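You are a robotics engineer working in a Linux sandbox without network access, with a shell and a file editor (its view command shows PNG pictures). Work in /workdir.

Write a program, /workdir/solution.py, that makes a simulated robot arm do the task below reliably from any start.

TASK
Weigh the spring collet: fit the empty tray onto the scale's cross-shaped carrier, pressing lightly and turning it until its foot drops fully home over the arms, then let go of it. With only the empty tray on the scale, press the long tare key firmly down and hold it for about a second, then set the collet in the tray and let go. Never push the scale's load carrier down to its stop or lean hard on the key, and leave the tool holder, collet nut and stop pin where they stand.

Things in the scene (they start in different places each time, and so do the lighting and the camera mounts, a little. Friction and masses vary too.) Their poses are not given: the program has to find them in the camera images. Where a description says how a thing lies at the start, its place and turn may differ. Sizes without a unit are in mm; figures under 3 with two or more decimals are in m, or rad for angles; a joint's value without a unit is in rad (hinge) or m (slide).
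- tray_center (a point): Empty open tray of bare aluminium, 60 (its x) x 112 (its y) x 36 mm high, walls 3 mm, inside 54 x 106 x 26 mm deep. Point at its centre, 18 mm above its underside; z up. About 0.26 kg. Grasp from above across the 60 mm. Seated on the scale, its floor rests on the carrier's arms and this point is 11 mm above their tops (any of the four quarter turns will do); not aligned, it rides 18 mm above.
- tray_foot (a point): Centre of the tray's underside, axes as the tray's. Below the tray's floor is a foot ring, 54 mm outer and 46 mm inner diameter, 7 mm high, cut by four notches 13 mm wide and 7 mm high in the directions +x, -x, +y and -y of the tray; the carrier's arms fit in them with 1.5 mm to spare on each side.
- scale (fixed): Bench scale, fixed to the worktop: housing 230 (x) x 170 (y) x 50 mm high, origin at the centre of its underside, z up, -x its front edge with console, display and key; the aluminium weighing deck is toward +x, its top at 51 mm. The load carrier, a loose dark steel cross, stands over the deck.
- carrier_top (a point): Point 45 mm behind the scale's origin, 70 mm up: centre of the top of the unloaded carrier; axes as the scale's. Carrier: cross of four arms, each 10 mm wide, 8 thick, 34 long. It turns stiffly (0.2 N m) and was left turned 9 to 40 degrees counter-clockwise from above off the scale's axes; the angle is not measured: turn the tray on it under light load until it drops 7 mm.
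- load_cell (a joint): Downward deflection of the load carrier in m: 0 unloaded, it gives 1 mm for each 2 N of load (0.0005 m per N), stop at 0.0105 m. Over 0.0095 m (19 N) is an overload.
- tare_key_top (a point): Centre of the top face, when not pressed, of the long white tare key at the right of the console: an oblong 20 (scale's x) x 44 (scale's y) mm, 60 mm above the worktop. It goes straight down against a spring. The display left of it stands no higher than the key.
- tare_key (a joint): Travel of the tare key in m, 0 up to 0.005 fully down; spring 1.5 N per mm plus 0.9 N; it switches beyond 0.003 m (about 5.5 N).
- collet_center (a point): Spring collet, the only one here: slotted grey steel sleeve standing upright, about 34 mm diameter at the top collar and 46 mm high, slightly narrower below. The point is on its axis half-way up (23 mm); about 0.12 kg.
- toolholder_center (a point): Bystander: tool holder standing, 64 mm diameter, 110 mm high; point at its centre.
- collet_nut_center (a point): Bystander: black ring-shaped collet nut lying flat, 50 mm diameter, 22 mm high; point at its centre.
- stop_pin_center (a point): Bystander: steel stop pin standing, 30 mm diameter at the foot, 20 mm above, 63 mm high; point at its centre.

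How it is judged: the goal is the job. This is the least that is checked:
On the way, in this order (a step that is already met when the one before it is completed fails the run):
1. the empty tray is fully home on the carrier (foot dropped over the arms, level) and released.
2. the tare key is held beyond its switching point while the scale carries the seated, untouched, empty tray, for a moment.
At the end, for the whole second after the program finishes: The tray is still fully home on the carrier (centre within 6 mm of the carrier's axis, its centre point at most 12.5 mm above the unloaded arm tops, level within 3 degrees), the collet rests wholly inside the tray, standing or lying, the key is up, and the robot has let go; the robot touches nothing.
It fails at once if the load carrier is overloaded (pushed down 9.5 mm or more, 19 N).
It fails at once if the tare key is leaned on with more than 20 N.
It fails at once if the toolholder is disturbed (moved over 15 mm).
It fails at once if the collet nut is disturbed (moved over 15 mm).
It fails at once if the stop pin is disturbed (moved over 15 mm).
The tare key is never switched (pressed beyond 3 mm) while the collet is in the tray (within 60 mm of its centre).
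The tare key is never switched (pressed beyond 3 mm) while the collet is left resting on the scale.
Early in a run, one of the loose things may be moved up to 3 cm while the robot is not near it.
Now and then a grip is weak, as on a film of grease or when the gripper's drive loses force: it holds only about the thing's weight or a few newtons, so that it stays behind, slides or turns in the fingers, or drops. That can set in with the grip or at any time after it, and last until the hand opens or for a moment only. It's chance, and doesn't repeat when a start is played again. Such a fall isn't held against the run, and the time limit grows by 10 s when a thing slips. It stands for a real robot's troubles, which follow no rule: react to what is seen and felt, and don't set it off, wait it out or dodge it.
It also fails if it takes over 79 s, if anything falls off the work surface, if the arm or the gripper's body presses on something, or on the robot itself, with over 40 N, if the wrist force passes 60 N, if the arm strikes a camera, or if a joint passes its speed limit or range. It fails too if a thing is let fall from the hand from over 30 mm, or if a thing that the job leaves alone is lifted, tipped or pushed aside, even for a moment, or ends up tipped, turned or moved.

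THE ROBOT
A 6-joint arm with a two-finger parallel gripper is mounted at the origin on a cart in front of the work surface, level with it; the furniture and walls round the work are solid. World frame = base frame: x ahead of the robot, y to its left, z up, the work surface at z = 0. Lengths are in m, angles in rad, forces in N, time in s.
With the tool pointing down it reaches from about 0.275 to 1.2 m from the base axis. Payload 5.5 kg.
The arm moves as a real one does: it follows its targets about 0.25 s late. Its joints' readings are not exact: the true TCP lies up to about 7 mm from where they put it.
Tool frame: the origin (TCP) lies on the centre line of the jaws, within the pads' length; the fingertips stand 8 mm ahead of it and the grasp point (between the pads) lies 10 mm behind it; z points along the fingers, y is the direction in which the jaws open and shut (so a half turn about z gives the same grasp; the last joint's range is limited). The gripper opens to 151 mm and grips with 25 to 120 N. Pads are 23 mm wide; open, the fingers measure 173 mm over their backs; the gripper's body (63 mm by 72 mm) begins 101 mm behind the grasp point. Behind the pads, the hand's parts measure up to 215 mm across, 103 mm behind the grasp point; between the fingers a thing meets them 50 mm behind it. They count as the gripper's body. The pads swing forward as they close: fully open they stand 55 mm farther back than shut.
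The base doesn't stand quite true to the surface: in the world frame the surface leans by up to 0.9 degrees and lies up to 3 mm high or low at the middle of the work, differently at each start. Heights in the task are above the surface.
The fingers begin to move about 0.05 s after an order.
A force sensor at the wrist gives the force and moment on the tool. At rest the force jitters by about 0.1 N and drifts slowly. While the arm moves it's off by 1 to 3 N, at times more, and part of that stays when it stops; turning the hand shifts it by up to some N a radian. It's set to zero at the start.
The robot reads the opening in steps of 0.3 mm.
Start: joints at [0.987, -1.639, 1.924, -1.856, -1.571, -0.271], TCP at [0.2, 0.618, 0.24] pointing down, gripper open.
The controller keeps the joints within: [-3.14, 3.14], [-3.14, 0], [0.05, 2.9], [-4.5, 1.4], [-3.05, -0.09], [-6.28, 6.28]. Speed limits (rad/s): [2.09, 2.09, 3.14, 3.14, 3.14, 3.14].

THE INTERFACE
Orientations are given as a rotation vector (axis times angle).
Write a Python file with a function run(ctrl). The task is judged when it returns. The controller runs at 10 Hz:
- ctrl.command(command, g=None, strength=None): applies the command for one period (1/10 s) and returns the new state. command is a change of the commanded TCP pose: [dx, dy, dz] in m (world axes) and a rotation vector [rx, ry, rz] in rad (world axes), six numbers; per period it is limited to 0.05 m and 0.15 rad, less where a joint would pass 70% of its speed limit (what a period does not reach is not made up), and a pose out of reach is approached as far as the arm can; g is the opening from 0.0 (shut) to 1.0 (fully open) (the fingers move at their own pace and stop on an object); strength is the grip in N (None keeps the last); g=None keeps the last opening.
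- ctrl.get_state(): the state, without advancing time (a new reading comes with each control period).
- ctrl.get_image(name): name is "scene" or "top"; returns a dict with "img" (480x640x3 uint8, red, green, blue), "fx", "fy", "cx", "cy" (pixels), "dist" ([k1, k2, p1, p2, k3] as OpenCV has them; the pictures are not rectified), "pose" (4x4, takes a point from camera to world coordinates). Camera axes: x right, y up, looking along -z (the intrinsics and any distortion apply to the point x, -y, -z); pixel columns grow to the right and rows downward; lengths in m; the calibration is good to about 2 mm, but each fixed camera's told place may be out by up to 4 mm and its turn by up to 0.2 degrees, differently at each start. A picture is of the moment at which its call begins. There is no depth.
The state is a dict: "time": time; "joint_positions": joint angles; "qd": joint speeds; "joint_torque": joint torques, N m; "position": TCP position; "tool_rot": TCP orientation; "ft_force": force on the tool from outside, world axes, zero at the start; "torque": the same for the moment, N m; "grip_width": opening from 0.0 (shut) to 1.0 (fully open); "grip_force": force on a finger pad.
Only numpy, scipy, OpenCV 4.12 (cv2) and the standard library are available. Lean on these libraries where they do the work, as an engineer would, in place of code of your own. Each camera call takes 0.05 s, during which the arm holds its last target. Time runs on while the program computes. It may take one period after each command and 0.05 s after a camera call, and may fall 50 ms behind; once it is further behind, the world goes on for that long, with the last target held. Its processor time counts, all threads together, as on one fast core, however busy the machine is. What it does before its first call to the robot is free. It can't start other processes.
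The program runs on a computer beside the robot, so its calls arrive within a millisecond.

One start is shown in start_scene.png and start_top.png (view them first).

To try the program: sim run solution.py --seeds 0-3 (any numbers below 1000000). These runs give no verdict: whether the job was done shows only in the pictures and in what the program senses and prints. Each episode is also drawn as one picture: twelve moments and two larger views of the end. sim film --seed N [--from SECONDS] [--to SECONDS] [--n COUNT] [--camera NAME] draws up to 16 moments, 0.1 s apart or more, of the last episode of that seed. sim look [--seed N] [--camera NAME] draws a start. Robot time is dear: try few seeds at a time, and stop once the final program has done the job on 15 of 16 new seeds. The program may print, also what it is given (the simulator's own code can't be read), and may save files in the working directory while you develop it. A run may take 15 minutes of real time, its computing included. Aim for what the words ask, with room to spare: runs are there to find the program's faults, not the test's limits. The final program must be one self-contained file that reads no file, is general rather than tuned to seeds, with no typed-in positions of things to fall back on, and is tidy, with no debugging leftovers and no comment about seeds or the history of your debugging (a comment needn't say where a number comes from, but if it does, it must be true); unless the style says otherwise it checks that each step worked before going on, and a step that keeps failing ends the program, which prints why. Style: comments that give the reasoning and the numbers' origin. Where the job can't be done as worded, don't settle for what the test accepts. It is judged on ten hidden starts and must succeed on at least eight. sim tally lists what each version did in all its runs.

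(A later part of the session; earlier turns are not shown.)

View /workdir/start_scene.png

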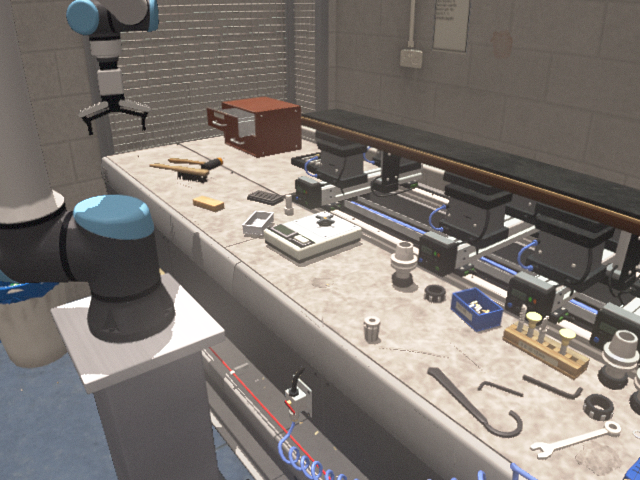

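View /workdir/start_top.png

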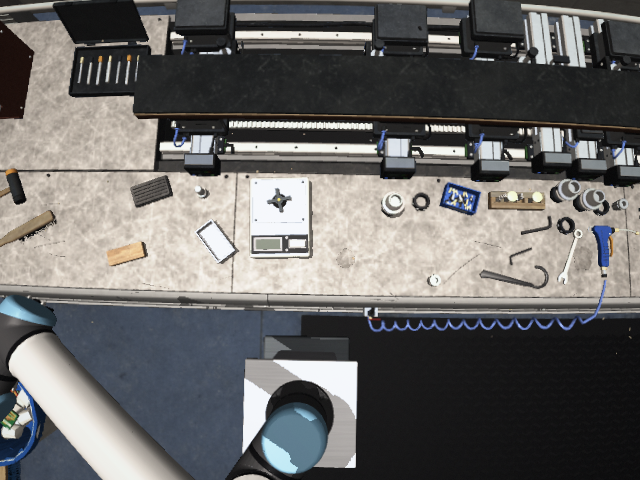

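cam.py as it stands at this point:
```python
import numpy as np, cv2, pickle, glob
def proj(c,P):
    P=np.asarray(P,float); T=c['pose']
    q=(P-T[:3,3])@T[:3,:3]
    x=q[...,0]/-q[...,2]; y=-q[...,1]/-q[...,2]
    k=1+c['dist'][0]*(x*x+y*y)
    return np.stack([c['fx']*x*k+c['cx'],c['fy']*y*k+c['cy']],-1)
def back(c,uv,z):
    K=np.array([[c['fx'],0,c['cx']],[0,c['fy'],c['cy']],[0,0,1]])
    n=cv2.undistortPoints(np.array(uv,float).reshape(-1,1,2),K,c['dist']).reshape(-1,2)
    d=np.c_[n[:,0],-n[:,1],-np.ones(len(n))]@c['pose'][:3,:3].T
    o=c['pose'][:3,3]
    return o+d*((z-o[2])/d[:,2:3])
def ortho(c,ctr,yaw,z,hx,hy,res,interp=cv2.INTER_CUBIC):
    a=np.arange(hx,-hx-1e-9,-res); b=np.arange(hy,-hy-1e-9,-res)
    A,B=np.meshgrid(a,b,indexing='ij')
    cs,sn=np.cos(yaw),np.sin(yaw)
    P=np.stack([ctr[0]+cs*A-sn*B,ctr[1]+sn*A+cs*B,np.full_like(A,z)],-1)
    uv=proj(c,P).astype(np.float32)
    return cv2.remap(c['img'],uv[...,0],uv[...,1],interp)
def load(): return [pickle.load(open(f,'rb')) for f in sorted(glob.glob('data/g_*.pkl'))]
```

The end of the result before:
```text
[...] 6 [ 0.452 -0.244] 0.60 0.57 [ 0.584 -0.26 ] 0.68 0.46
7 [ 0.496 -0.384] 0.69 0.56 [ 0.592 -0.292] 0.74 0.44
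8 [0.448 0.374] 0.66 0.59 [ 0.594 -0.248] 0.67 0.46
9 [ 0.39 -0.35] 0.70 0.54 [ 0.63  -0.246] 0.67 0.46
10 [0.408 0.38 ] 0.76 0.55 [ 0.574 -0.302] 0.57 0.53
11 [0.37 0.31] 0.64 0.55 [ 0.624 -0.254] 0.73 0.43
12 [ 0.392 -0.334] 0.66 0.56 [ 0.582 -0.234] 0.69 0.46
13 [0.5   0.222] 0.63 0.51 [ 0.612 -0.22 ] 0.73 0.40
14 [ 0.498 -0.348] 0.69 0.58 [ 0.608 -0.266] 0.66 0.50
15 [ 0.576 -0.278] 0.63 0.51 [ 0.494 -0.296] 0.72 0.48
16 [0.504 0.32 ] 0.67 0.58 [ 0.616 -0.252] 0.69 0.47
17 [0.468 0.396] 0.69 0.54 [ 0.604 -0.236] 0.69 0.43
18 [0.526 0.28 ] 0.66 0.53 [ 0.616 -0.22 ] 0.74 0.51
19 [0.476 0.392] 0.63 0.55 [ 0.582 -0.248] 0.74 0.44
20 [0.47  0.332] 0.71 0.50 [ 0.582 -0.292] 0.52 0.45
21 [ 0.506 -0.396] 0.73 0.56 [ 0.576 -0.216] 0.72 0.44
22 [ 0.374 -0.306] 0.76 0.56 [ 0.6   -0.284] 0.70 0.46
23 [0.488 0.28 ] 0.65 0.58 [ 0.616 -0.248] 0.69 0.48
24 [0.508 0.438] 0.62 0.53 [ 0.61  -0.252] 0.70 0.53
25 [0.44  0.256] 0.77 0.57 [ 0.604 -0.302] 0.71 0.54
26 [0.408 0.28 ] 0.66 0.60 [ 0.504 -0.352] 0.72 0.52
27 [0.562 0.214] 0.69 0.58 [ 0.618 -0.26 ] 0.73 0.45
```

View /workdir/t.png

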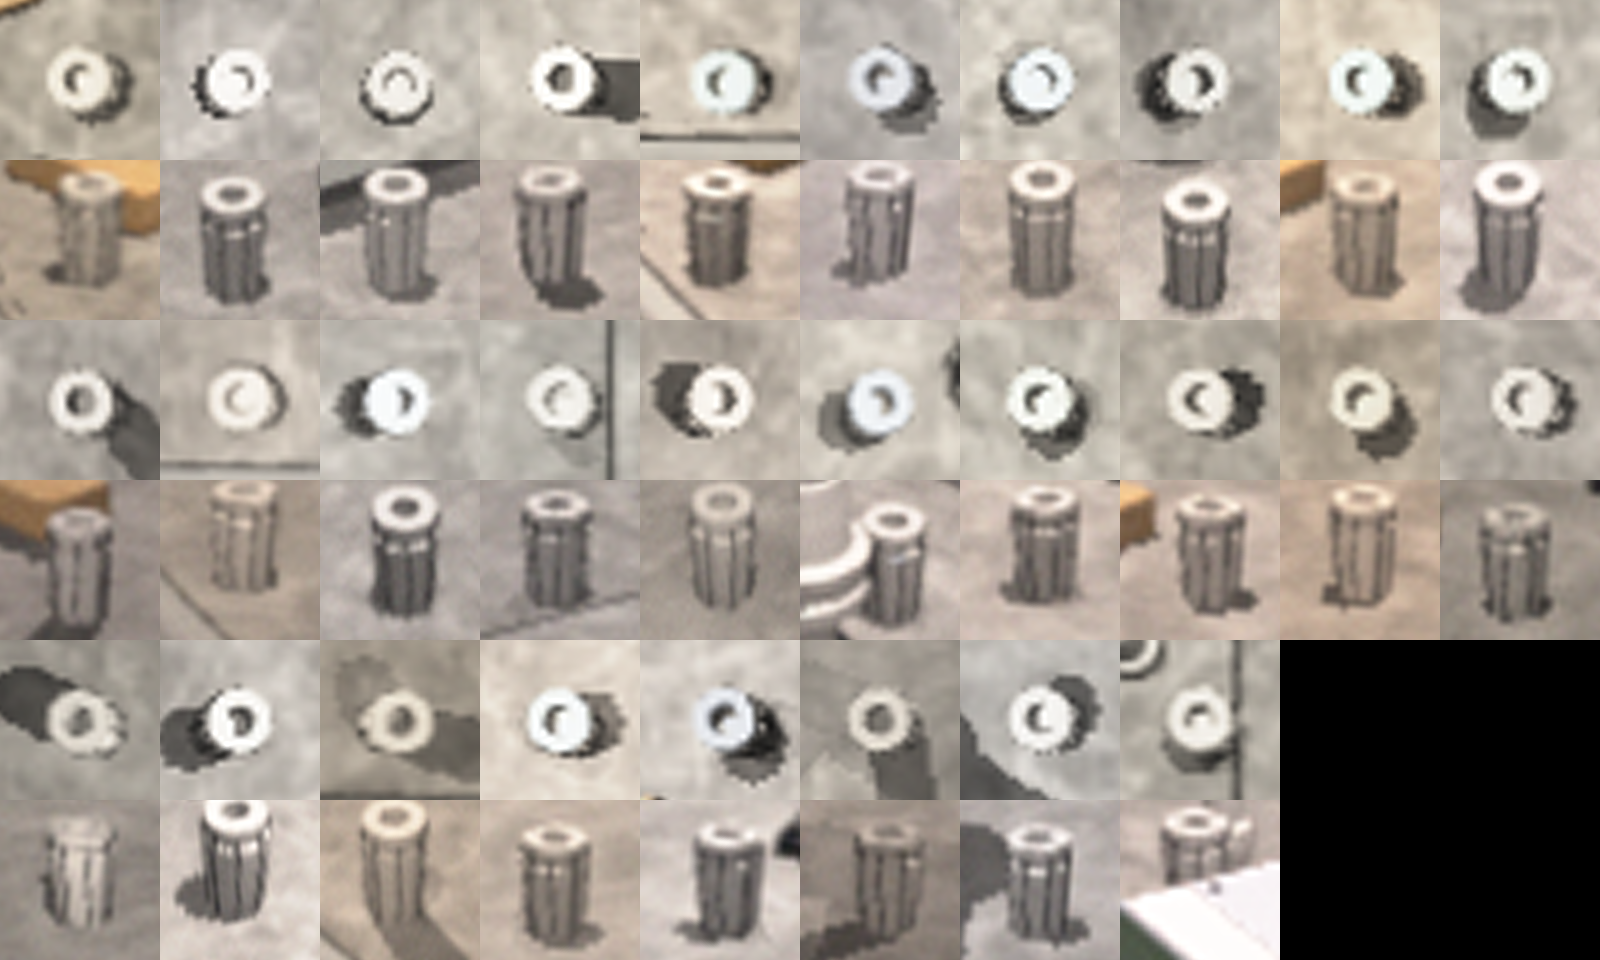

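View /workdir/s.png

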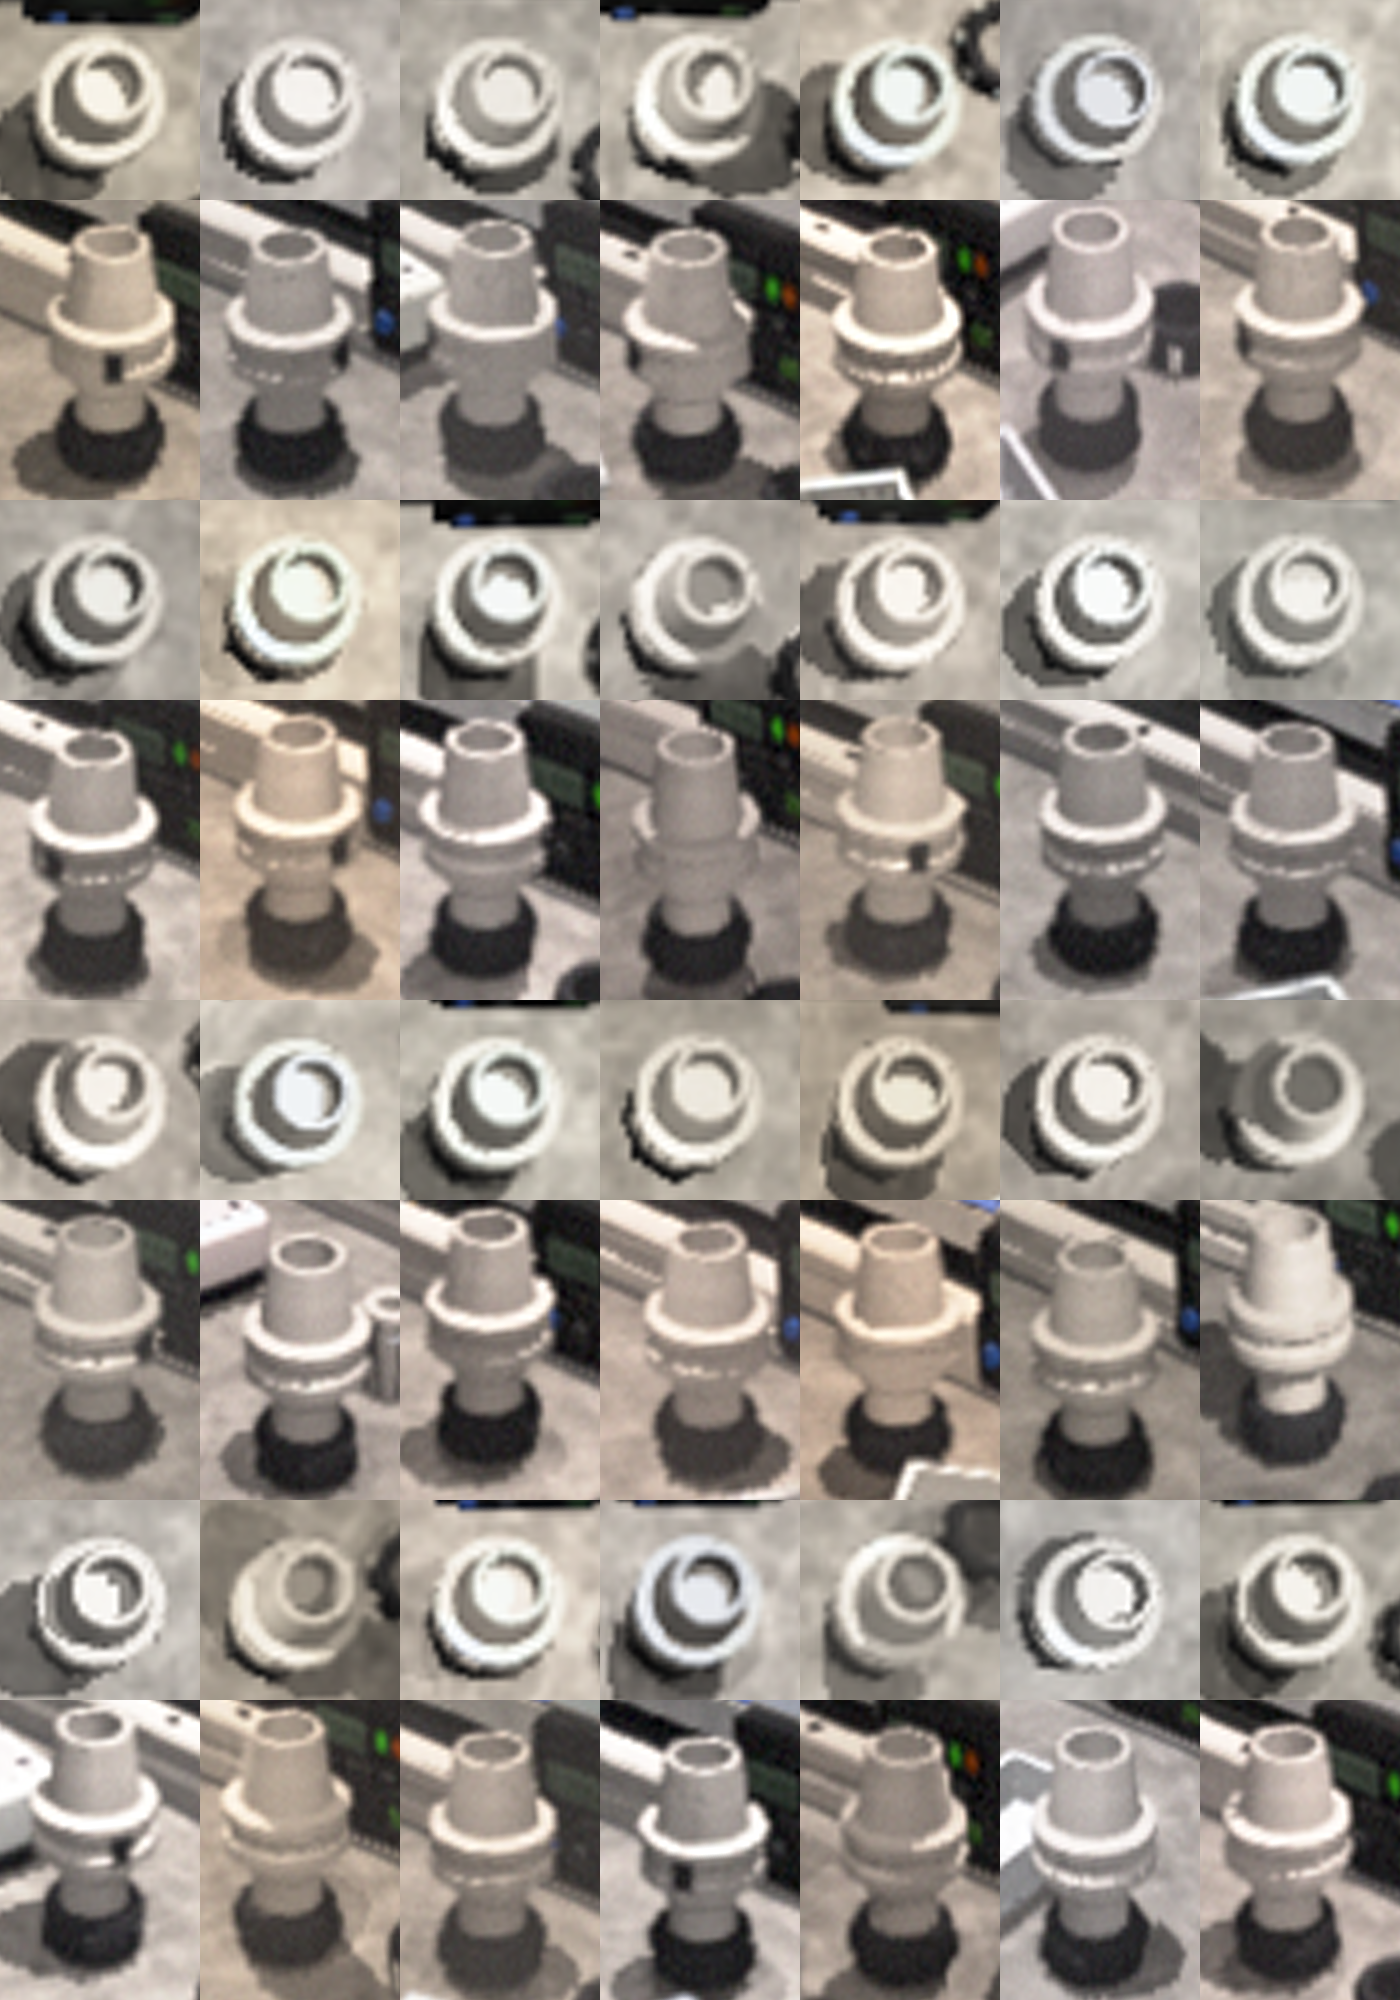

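```bash
cd /workdir; mkdir -p src; cat > src/a_head.py <<'E'
"""Weigh the spring collet: seat the tray on the scale's carrier, tare, set the collet in.

The notches leave 1.5 mm of play, while camera and arm disagree by up to a centimetre and the
wrist hides the carrier from the top camera. So the camera only finds things roughly:
  1. The bare fingers feel the carrier's height and two of its arm tips. That gives its axis in
     the arm's own coordinates, and the camera's error for all that follows.
  2. The tray is carried across its width and set on the arms, then squeezed across its length.
     Each grip centres it in one direction, so its foot now stands on the axis.
  3. It is turned under light load until it drops; a fingertip then checks the floor's height.
  4. The key is pressed by force, and the collet is lowered into the tray until it is borne.
Lengths are in m, angles in rad, forces in N. A yaw is the heading of the x axis of a thing.
"""
from collections import namedtuple
from itertools import product

import cv2
import numpy as np
from scipy.spatial.transform import Rotation

MM = 0.001
DEG = np.pi / 180
QUARTER = np.pi / 2

# Sizes and springs from the task description.
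TRAY_SIZE = np.array([60, 112]) * MM
TRAY_TOP = 36 * MM
TRAY_FLOOR = 10 * MM            # inside floor above the underside: 36 high, 26 deep
TRAY_WEIGHT = 2.6
FOOT_HEIGHT = 7 * MM
COLLET_DIAMETER = 34 * MM
COLLET_HEIGHT = 46 * MM
COLLET_WEIGHT = 1.2
SCALE_SIZE = np.array([230, 170]) * MM
SCALE_TO_CARRIER = 45 * MM
DECK_TOP = 51 * MM
CARRIER_TOP = 70 * MM
CARRIER_ARM = 34 * MM
CARRIER_SPRING = 2.0 / MM
KEY_SIZE = np.array([20, 44]) * MM
KEY_TOP = 60 * MM
KEY_PRELOAD = 0.9
KEY_SPRING = 1.5 / MM


class Failed(Exception):
    """A step keeps failing; the message says why."""


class Slipped(Exception):
    """The thing in the hand has gone, or the grip on it has weakened."""


def heading(yaw):
    return np.array([np.cos(yaw), np.sin(yaw)])


def rotate(xy, yaw):
    """Turn points (..., 2) counter-clockwise about the origin."""
    c, s = np.cos(yaw), np.sin(yaw)
    return np.asarray(xy) @ np.array([[c, s], [-s, c]])


def box_distance(xy, size):
    """Distance of points (..., 2) from a rectangle about the origin, negative inside it."""
    d = np.abs(xy) - np.asarray(size) / 2
    return np.linalg.norm(np.maximum(d, 0), axis=-1) + np.minimum(d.max(axis=-1), 0)


E
cat > src/b_vision.py <<'E'
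# ---------------------------------------------------------------------------------- seeing

Found = namedtuple("Found", "xy yaw score")
# An outline at height z: points on it, and at each the direction in which the picture brightens.
Outline = namedtuple("Outline", "z points towards_bright")

# The strip of worktop in front of the machine, as centre and half size.
BENCH = (np.array([0.51, 0.0]), np.array([0.21, 0.56]))


def circle(z, radius, bright_inside=True):
    angles = np.linspace(0, 2 * np.pi, max(24, int(2 * np.pi * radius / MM)), endpoint=False)
    outward = heading(angles).T
    return Outline(z, radius * outward, -outward if bright_inside else outward)


def rectangle(z, size, centre=(0, 0)):
    points, inward = [], []
    for axis, sign in product((0, 1), (-1, 1)):
        along = np.arange(-size[1 - axis] / 2 + MM, size[1 - axis] / 2 - MM / 2, MM)
        side = np.empty((len(along), 2))
        side[:, axis], side[:, 1 - axis] = sign * size[axis] / 2, along
        points.append(side + centre)
        inward.append(np.tile(-sign * np.eye(2)[axis], (len(along), 1)))
    return Outline(z, np.vstack(points), np.vstack(inward))


def cross_outline():
    """The arms' sides, from where they stand clear of the black boot below them."""
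    radii = np.arange(21, 34) * MM
    points, outward = [], []
    for turn, side in product(np.arange(4) * QUARTER, (-1, 1)):
        points.append(rotate(np.c_[radii, np.full(len(radii), side * 5 * MM)], turn))
        outward.append(rotate(np.tile([0, side], (len(radii), 1)), turn))
    return Outline(CARRIER_TOP, np.vstack(points), np.vstack(outward))


# Faces that look upward are lit best, so bare metal tops are brighter than what lies round them.
# Bores and shoulders that the task does not give were measured in the pictures.
def tray_shape(base):
    return [rectangle(base + TRAY_TOP, TRAY_SIZE)]


def collet_shape(base):
    return [circle(base + COLLET_HEIGHT, 16.5 * MM), circle(base + COLLET_HEIGHT, 7.5 * MM, False)]


BYSTANDER_SHAPES = {
    "tool holder": [circle(72 * MM, 31 * MM), circle(110 * MM, 18 * MM)],
    "collet nut": [circle(22 * MM, 25 * MM, False), circle(22 * MM, 16 * MM)],
    "stop pin": [circle(63 * MM, 10 * MM), circle(22 * MM, 15 * MM)],
}


class View:
    """One picture, searched in level planes."""

    def __init__(self, shot):
        self.shot = shot
        self.image = shot["img"].astype(np.float32)
        self.eye = shot["pose"][:3, 3]

    def plane(self, z, xy):
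        """The picture's colours at the points xy (rows, columns, 2) at height z."""
        shot = self.shot
        ray = (np.dstack([xy, np.full(xy.shape[:2], z)]) - self.eye) @ shot["pose"][:3, :3]
        x, y = -ray[..., 0] / ray[..., 2], ray[..., 1] / ray[..., 2]
        k1, k2, p1, p2, k3 = shot["dist"]
        r2 = x * x + y * y
        radial = 1 + r2 * (k1 + r2 * (k2 + r2 * k3))
        u = shot["cx"] + shot["fx"] * (x * radial + 2 * p1 * x * y + p2 * (r2 + 2 * x * x))
        v = shot["cy"] + shot["fy"] * (y * radial + 2 * p2 * x * y + p1 * (r2 + 2 * y * y))
        return cv2.remap(self.image, u.astype(np.float32), v.astype(np.float32),
                         cv2.INTER_LINEAR, borderMode=cv2.BORDER_REPLICATE)

    def edges(self, z, xy, cell):
        """Brightness gradient in a plane, as vectors that saturate at length 1.

        The logarithm makes an edge in shadow count like a lit one, and the saturation keeps a
        hard shadow's border from outweighing a whole faint outline. The darkest colour channel
        is used so that wood and brass do not pass for bare metal.
        """
        red, green, blue = cv2.split(self.plane(z, xy))
        level = np.log(np.minimum(np.minimum(red, green), blue) + 10)
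        level = cv2.GaussianBlur(level, (0, 0), 1.2 * MM / cell)
        gx, gy = np.gradient(level, cell / MM)
        length = np.hypot(gx, gy) + 0.02    # about the worktop's own mottling, per mm
        return gx / length, gy / length

    def match(self, shape, centre, reach, yaws=(0.0,), cell=2 * MM, allowed=None):
        """Best place and yaw of a shape within reach of centre; a perfect match scores 1."""
        pad = int(max(np.linalg.norm(o.points, axis=1).max() for o in shape) / cell) + 2
        xy = grid(centre, np.add(reach, pad * cell), cell)
        edges = {z: self.edges(z, xy, cell) for z in {o.z for o in shape}}
        count = sum(len(o.points) for o in shape)
        xy = xy[pad:-pad, pad:-pad]
        barred = 0 if allowed is None else ~allowed(xy)
        best = Found(np.asarray(centre), 0.0, -np.inf)
        for yaw in yaws:
            score = 0
            for outline in shape:
                kernel = np.zeros((2, 2 * pad + 1, 2 * pad + 1), np.float32)
                rows, columns = (np.rint(rotate(outline.points, yaw) / cell).astype(int) + pad).T
                for axis, weight in enumerate(rotate(outline.towards_bright, yaw).T):
                    np.add.at(kernel[axis], (rows, columns), weight / count)
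                    score = score + cv2.matchTemplate(edges[outline.z][axis], kernel[axis],
                                                      cv2.TM_CCORR)
            score = score - barred
            peak = np.unravel_index(score.argmax(), score.shape)
            if score[peak] > best.score:
                best = Found(xy[peak], yaw, float(score[peak]))
        return best

    def find(self, shape, centre, reach, yaws=None, allowed=None):
        """A coarse match, refined to 0.7 mm and a degree. yaws is None for round things."""
        rough = self.match(shape, centre, reach, (0.0,) if yaws is None else yaws, allowed=allowed)
        fine_yaws = (0.0,) if yaws is None else rough.yaw + np.arange(-3, 4) * DEG
        return self.match(shape, rough.xy, 3 * MM, fine_yaws, cell=0.7 * MM, allowed=allowed)

    def coloured_clutter(self):
        """Points of the bench covered by strongly coloured things (bin, wooden block)."""
        xy = grid(*BENCH, 4 * MM)
        colour = self.plane(20 * MM, xy) + 10
        tint = np.log(colour[..., 0] / colour[..., 2])
        odd = (np.abs(tint - np.median(tint)) > 0.3).astype(np.uint8)
        odd = cv2.morphologyEx(odd, cv2.MORPH_OPEN, np.ones((2, 2), np.uint8))
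        odd = cv2.morphologyEx(odd, cv2.MORPH_CLOSE, np.ones((9, 9), np.uint8))
        return xy, odd > 0


def grid(centre, reach, cell):
    """Points (rows along x, columns along y, 2) of a square grid about centre."""
    nx, ny = np.rint(np.broadcast_to(reach, 2) / cell).astype(int)
    return np.dstack(np.mgrid[-nx:nx + 1, -ny:ny + 1]) * cell + centre


Scale = namedtuple("Scale", "centre yaw carrier carrier_yaw key")


def find_scale(view):
    """The scale, starting from the carrier: a brass dot in a dark hub on a bright deck."""
    cell = 2 * MM
    xy = grid(*BENCH, cell)
    colour = view.plane(CARRIER_TOP, xy)
    level = np.log(colour.mean(axis=2) + 10)

    def ring_mean(inner, outer):
        radius = np.linalg.norm(grid((0, 0), outer, cell), axis=2)
        ring = ((radius >= inner) & (radius <= outer)).astype(np.float32)
        return cv2.filter2D(level, -1, ring / ring.sum())

    hub = ring_mean(8 * MM, 16 * MM)
    brass = cv2.GaussianBlur(np.log((colour[..., 0] + 10) / (colour[..., 2] + 10)), (0, 0), 1)
    score = np.minimum(np.minimum(ring_mean(0, 3 * MM), ring_mean(40 * MM, 60 * MM)) - hub, brass)
    if score.max() < 0.2:
        raise Failed("the scale's carrier is not in the picture")
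    xy = grid(xy[np.unravel_index(score.argmax(), score.shape)], 9 * MM, 0.5 * MM)
    colour = view.plane(CARRIER_TOP, xy)
    dot = colour[..., 0] - colour[..., 2]
    dot = np.maximum(dot - 0.3 * dot.max(), 0)
    carrier = np.tensordot(dot, xy, 2) / dot.sum()

    housing = [rectangle(50 * MM, SCALE_SIZE - 4 * MM, (-SCALE_TO_CARRIER, 0))]   # rounded edges
    yaw = view.match(housing, carrier, 4 * MM, np.arange(-90, 90, 3) * DEG, cell=3 * MM).yaw
    body = view.match(housing, carrier, 4 * MM, yaw + np.arange(-2, 2.1, 0.5) * DEG, cell=1.5 * MM)
    centre = carrier - SCALE_TO_CARRIER * heading(body.yaw)

    # The carrier is left 9 to 40 degrees off; a few more either way allow for the fit's error.
    cross = view.match([cross_outline()], carrier, 0, body.yaw + np.arange(4, 45.1, 0.5) * DEG,
                       cell=0.5 * MM)
    front_right = centre + rotate(-SCALE_SIZE * (0.35, 0.28), body.yaw)
    key = view.match([rectangle(KEY_TOP, KEY_SIZE)], front_right, 20 * MM, (body.yaw,), cell=MM)
    if min(body.score, cross.score, key.score) < 0.35:
        raise Failed("the scale's housing, cross or key cannot be made out")
    return Scale(centre, body.yaw, carrier, cross.yaw, key.xy)


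E
cat > tv.py <<'E'
import pickle,glob,time,sys
exec(open('src/a_head.py').read()+open('src/b_vision.py').read())
from cam import load,proj,ortho
cv2.setNumThreads(1)
O=[]
for i,d in enumerate(load()):
    c=d['top'][0];v=View(c);t0=time.process_time()
    s=find_scale(v);t1=time.process_time()
    off=lambda xy: box_distance(rotate(xy-s.centre,-s.yaw),SCALE_SIZE)>0.01
    def two(shape,yaws=None,al=off,r=0.02):
        a=v.find(shape,*BENCH,yaws,al);b=v.find(shape,*BENCH,yaws,lambda xy:al(xy)&(np.linalg.norm(xy-a.xy,axis=-1)>r));return a,b
    tr,tr2=two(tray_shape(0),np.arange(0,180,5)*DEG);t2=time.process_time()
    out='%2d t%.2f %.2f yaw %5.1f cr %4.1f key %s tray %.2f %.2f'%(i,t1-t0,(t2-t1)/2,s.yaw/DEG,(s.carrier_yaw-s.yaw)/DEG,(rotate(s.key-s.carrier,-s.yaw)/MM).round(1),tr.score,tr2.score)
    xy,odd=v.coloured_clutter();cl=xy[odd]
    from scipy.spatial import cKDTree
    T=cKDTree(cl);taken=[]
    def al(xy):
        m=off(xy)&(box_distance(rotate(xy-tr.xy,-tr.yaw),TRAY_SIZE)>0.01)&(T.query(xy,distance_upper_bound=0.01)[0]>0.01)
        for p,r in taken: m&=np.linalg.norm(xy-p,axis=-1)>r
        return m
    F={}
    for n,sh,r in (('h',BYSTANDER_SHAPES['tool holder'],.04),('n',BYSTANDER_SHAPES['collet nut'],.033),('c',collet_shape(0),.025),('p',BYSTANDER_SHAPES['stop pin'],.02)):
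        a,b=two(sh,None,al);taken.append((a.xy,r));F[n]=a
        out+=' | %s %.2f %.2f'%(n,a.score,b.score)+(str(b.xy.round(2)) if n in 'cp' else '')
    print(out)
    im=ortho(c,(0.53,0),0,0.03,0.2,0.6,0.002)[...,::-1].copy()
    px=lambda p:(int((0.6-p[1])/0.002),int((0.73-p[0])/0.002))
    for p in cl: cv2.circle(im,px(p),0,(255,0,255))
    for n,a in F.items(): cv2.putText(im,n,px(a.xy),0,0.7,(0,0,255),2)
    for p in rotate(tray_shape(0)[0].points[::5],tr.yaw)+tr.xy: cv2.circle(im,px(p),0,(0,0,255))
    O.append(im)
O+= [O[0]*0]*(-len(O)%3)
cv2.imwrite('t.png',np.vstack([np.hstack(O[i:i+3]) for i in range(0,len(O),3)]))
E
python3 tv.py
```

View /workdir/t.png

```text
 0 t0.28 0.22 yaw  10.5 cr 18.0 key [-121.7  -49.3] tray 0.76 0.51 | h 0.65 0.41 | n 0.81 0.46 | c 0.70 0.51[0.59 0.31] | p 0.58 0.44[0.72 0.24]
 1 t0.27 0.22 yaw   1.5 cr 13.5 key [-121.6  -52.7] tray 0.65 0.48 | h 0.63 0.44 | n 0.87 0.41 | c 0.62 0.52[0.6  0.31] | p 0.56 0.41[ 0.71 -0.25]
 2 t0.33 0.24 yaw -11.5 cr 33.5 key [-123.1  -49.2] tray 0.70 0.57 | h 0.61 0.42 | n 0.86 0.48 | c 0.62 0.42[0.6  0.26] | p 0.49 0.45[0.58 0.3 ]
 3 t0.29 0.28 yaw  -9.5 cr 27.0 key [-123.2  -49.2] tray 0.65 0.62 | h 0.60 0.47 | n 0.75 0.39 | c 0.77 0.50[0.6  0.28] | p 0.52 0.42[0.32 0.11]
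 4 t0.36 0.30 yaw  -5.0 cr 10.0 key [-122.2  -50.3] tray 0.71 0.61 | h 0.68 0.43 | n 0.83 0.38 | c 0.66 0.52[0.58 0.33] | p 0.56 0.48[0.32 0.08]
 5 t0.36 0.22 yaw  -3.0 cr 39.5 key [-122.2  -52.4] tray 0.60 0.59 | h 0.67 0.43 | n 0.81 0.43 | c 0.70 0.42[0.72 0.28] | p 0.48 0.40[0.32 0.08]
 6 t0.29 0.23 yaw -10.0 cr 27.5 key [-122.  -50.] tray 0.67 0.52 | h 0.59 0.42 | n 0.83 0.56 | c 0.65 0.51[0.62 0.3 ] | p 0.61 0.48[0.32 0.08]
 7 t0.30 0.24 yaw  -6.5 cr 18.5 key [-123.2  -50.4] tray 0.66 0.58 | h 0.67 0.45 | n 0.86 0.49 | c 0.69 0.51[0.62 0.26] | p 0.58 0.39[0.32 0.41]
 8 t0.41 0.28 yaw   6.5 cr 36.0 key [-125.   -51.7] tray 0.61 0.58 | h 0.62 0.41 | n 0.85 0.40 | c 0.69 0.42[0.72 0.28] | p 0.45 0.48[0.61 0.28]
 9 t0.30 0.24 yaw   6.5 cr 31.0 key [-121.5  -48.1] tray 0.53 0.52 | h 0.63 0.45 | n 0.83 0.47 | c 0.72 0.42[ 0.72 -0.25] | p 0.42 0.41[ 0.72 -0.24]
10 t0.42 0.33 yaw -11.0 cr 14.5 key [-122.  -50.] tray 0.75 0.52 | h 0.53 0.45 | n 0.82 0.39 | c 0.80 0.51[0.6  0.31] | p 0.60 0.41[ 0.71 -0.24]
11 t0.38 0.22 yaw  -8.0 cr 24.5 key [-123.   -51.3] tray 0.75 0.61 | h 0.67 0.41 | n 0.82 0.48 | c 0.65 0.49[0.63 0.27] | p 0.61 0.41[ 0.71 -0.24]
12 t0.28 0.27 yaw  -7.5 cr 19.5 key [-122.1  -50.2] tray 0.63 0.62 | h 0.64 0.42 | n 0.84 0.41 | c 0.69 0.45[0.63 0.3 ] | p 0.51 0.45[0.32 0.08]
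13 t0.41 0.34 yaw  -5.5 cr 10.5 key [-124.2  -50.5] tray 0.74 0.54 | h 0.68 0.40 | n 0.80 0.37 | c 0.66 0.49[0.62 0.3 ] | p 0.53 0.41[0.32 0.4 ]
14 t0.41 0.33 yaw   8.5 cr 28.0 key [-125.   -50.7] tray 0.77 0.62 | h 0.58 0.40 | n 0.79 0.43 | c 0.71 0.52[0.63 0.29] | p 0.65 0.48[0.32 0.09]
15 t0.27 0.21 yaw -10.5 cr 27.0 key [-121.8  -51. ] tray 0.69 0.59 | h 0.64 0.42 | n 0.81 0.45 | c 0.68 0.42[0.72 0.28] | p 0.59 0.46[0.32 0.08]
16 t0.29 0.22 yaw  -3.5 cr 28.0 key [-122.3  -50.4] tray 0.62 0.60 | h 0.62 0.43 | n 0.85 0.54 | c 0.70 0.50[0.61 0.27] | p 0.52 0.44[0.32 0.08]
17 t0.28 0.25 yaw  -9.5 cr 39.5 key [-123.   -50.2] tray 0.77 0.55 | h 0.64 0.43 | n 0.84 0.46 | c 0.70 0.43[0.72 0.29] | p 0.49 0.50[0.32 0.47]
18 t0.33 0.35 yaw  -3.5 cr 16.0 key [-121.3  -50.4] tray 0.79 0.52 | h 0.67 0.39 | n 0.77 0.38 | c 0.70 0.44[0.62 0.28] | p 0.54 0.39[ 0.67 -0.37]
19 t0.39 0.30 yaw -10.0 cr 18.0 key [-123.8  -51.4] tray 0.75 0.63 | h 0.66 0.41 | n 0.84 0.46 | c 0.66 0.56[0.61 0.27] | p 0.59 0.47[0.32 0.09]
20 t0.27 0.22 yaw   0.5 cr 20.0 key [-123.5  -51.6] tray 0.64 0.50 | h 0.41 0.38 | n 0.67 0.51 | c 0.75 0.48[0.66 0.  ] | p 0.66 0.43[ 0.57 -0.31]
21 t0.28 0.22 yaw  -9.5 cr 29.5 key [-122.9  -51.2] tray 0.69 0.53 | h 0.62 0.42 | n 0.80 0.43 | c 0.76 0.44[ 0.67 -0.38] | p 0.69 0.40[ 0.67 -0.47]
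22 t0.28 0.22 yaw  -8.5 cr 29.0 key [-124.4  -48.4] tray 0.66 0.75 | h 0.59 0.40 | n 0.76 0.35 | c 0.79 0.53[0.63 0.25] | p 0.60 0.51[0.43 0.22]
23 t0.28 0.22 yaw   3.5 cr 21.0 key [-122.6  -49.8] tray 0.53 0.68 | h 0.46 0.35 | n 0.85 0.49 | c 0.68 0.46[0.61 0.24] | p 0.55 0.43[ 0.71 -0.24]
24 t0.36 0.24 yaw   1.0 cr 26.0 key [-121.5  -47.7] tray 0.58 0.58 | h 0.60 0.43 | n 0.82 0.38 | c 0.65 0.49[0.59 0.33] | p 0.47 0.50[0.6  0.34]
25 t0.30 0.23 yaw  -3.0 cr  9.5 key [-122.3  -51.4] tray 0.80 0.62 | h 0.62 0.43 | n 0.69 0.41 | c 0.79 0.58[0.57 0.26] | p 0.65 0.43[0.35 0.18]
26 t0.28 0.23 yaw   5.0 cr 33.5 key [-123.7  -49.8] tray 0.69 0.61 | h 0.67 0.41 | n 0.80 0.54 | c 0.70 0.49[0.61 0.26] | p 0.57 0.46[0.32 0.08]
27 t0.27 0.21 yaw  -4.5 cr 38.5 key [-121.4  -49.3] tray 0.65 0.73 | h 0.65 0.42 | n 0.83 0.53 | c 0.71 0.57[0.6  0.25] | p 0.62 0.49[0.32 0.08]
```

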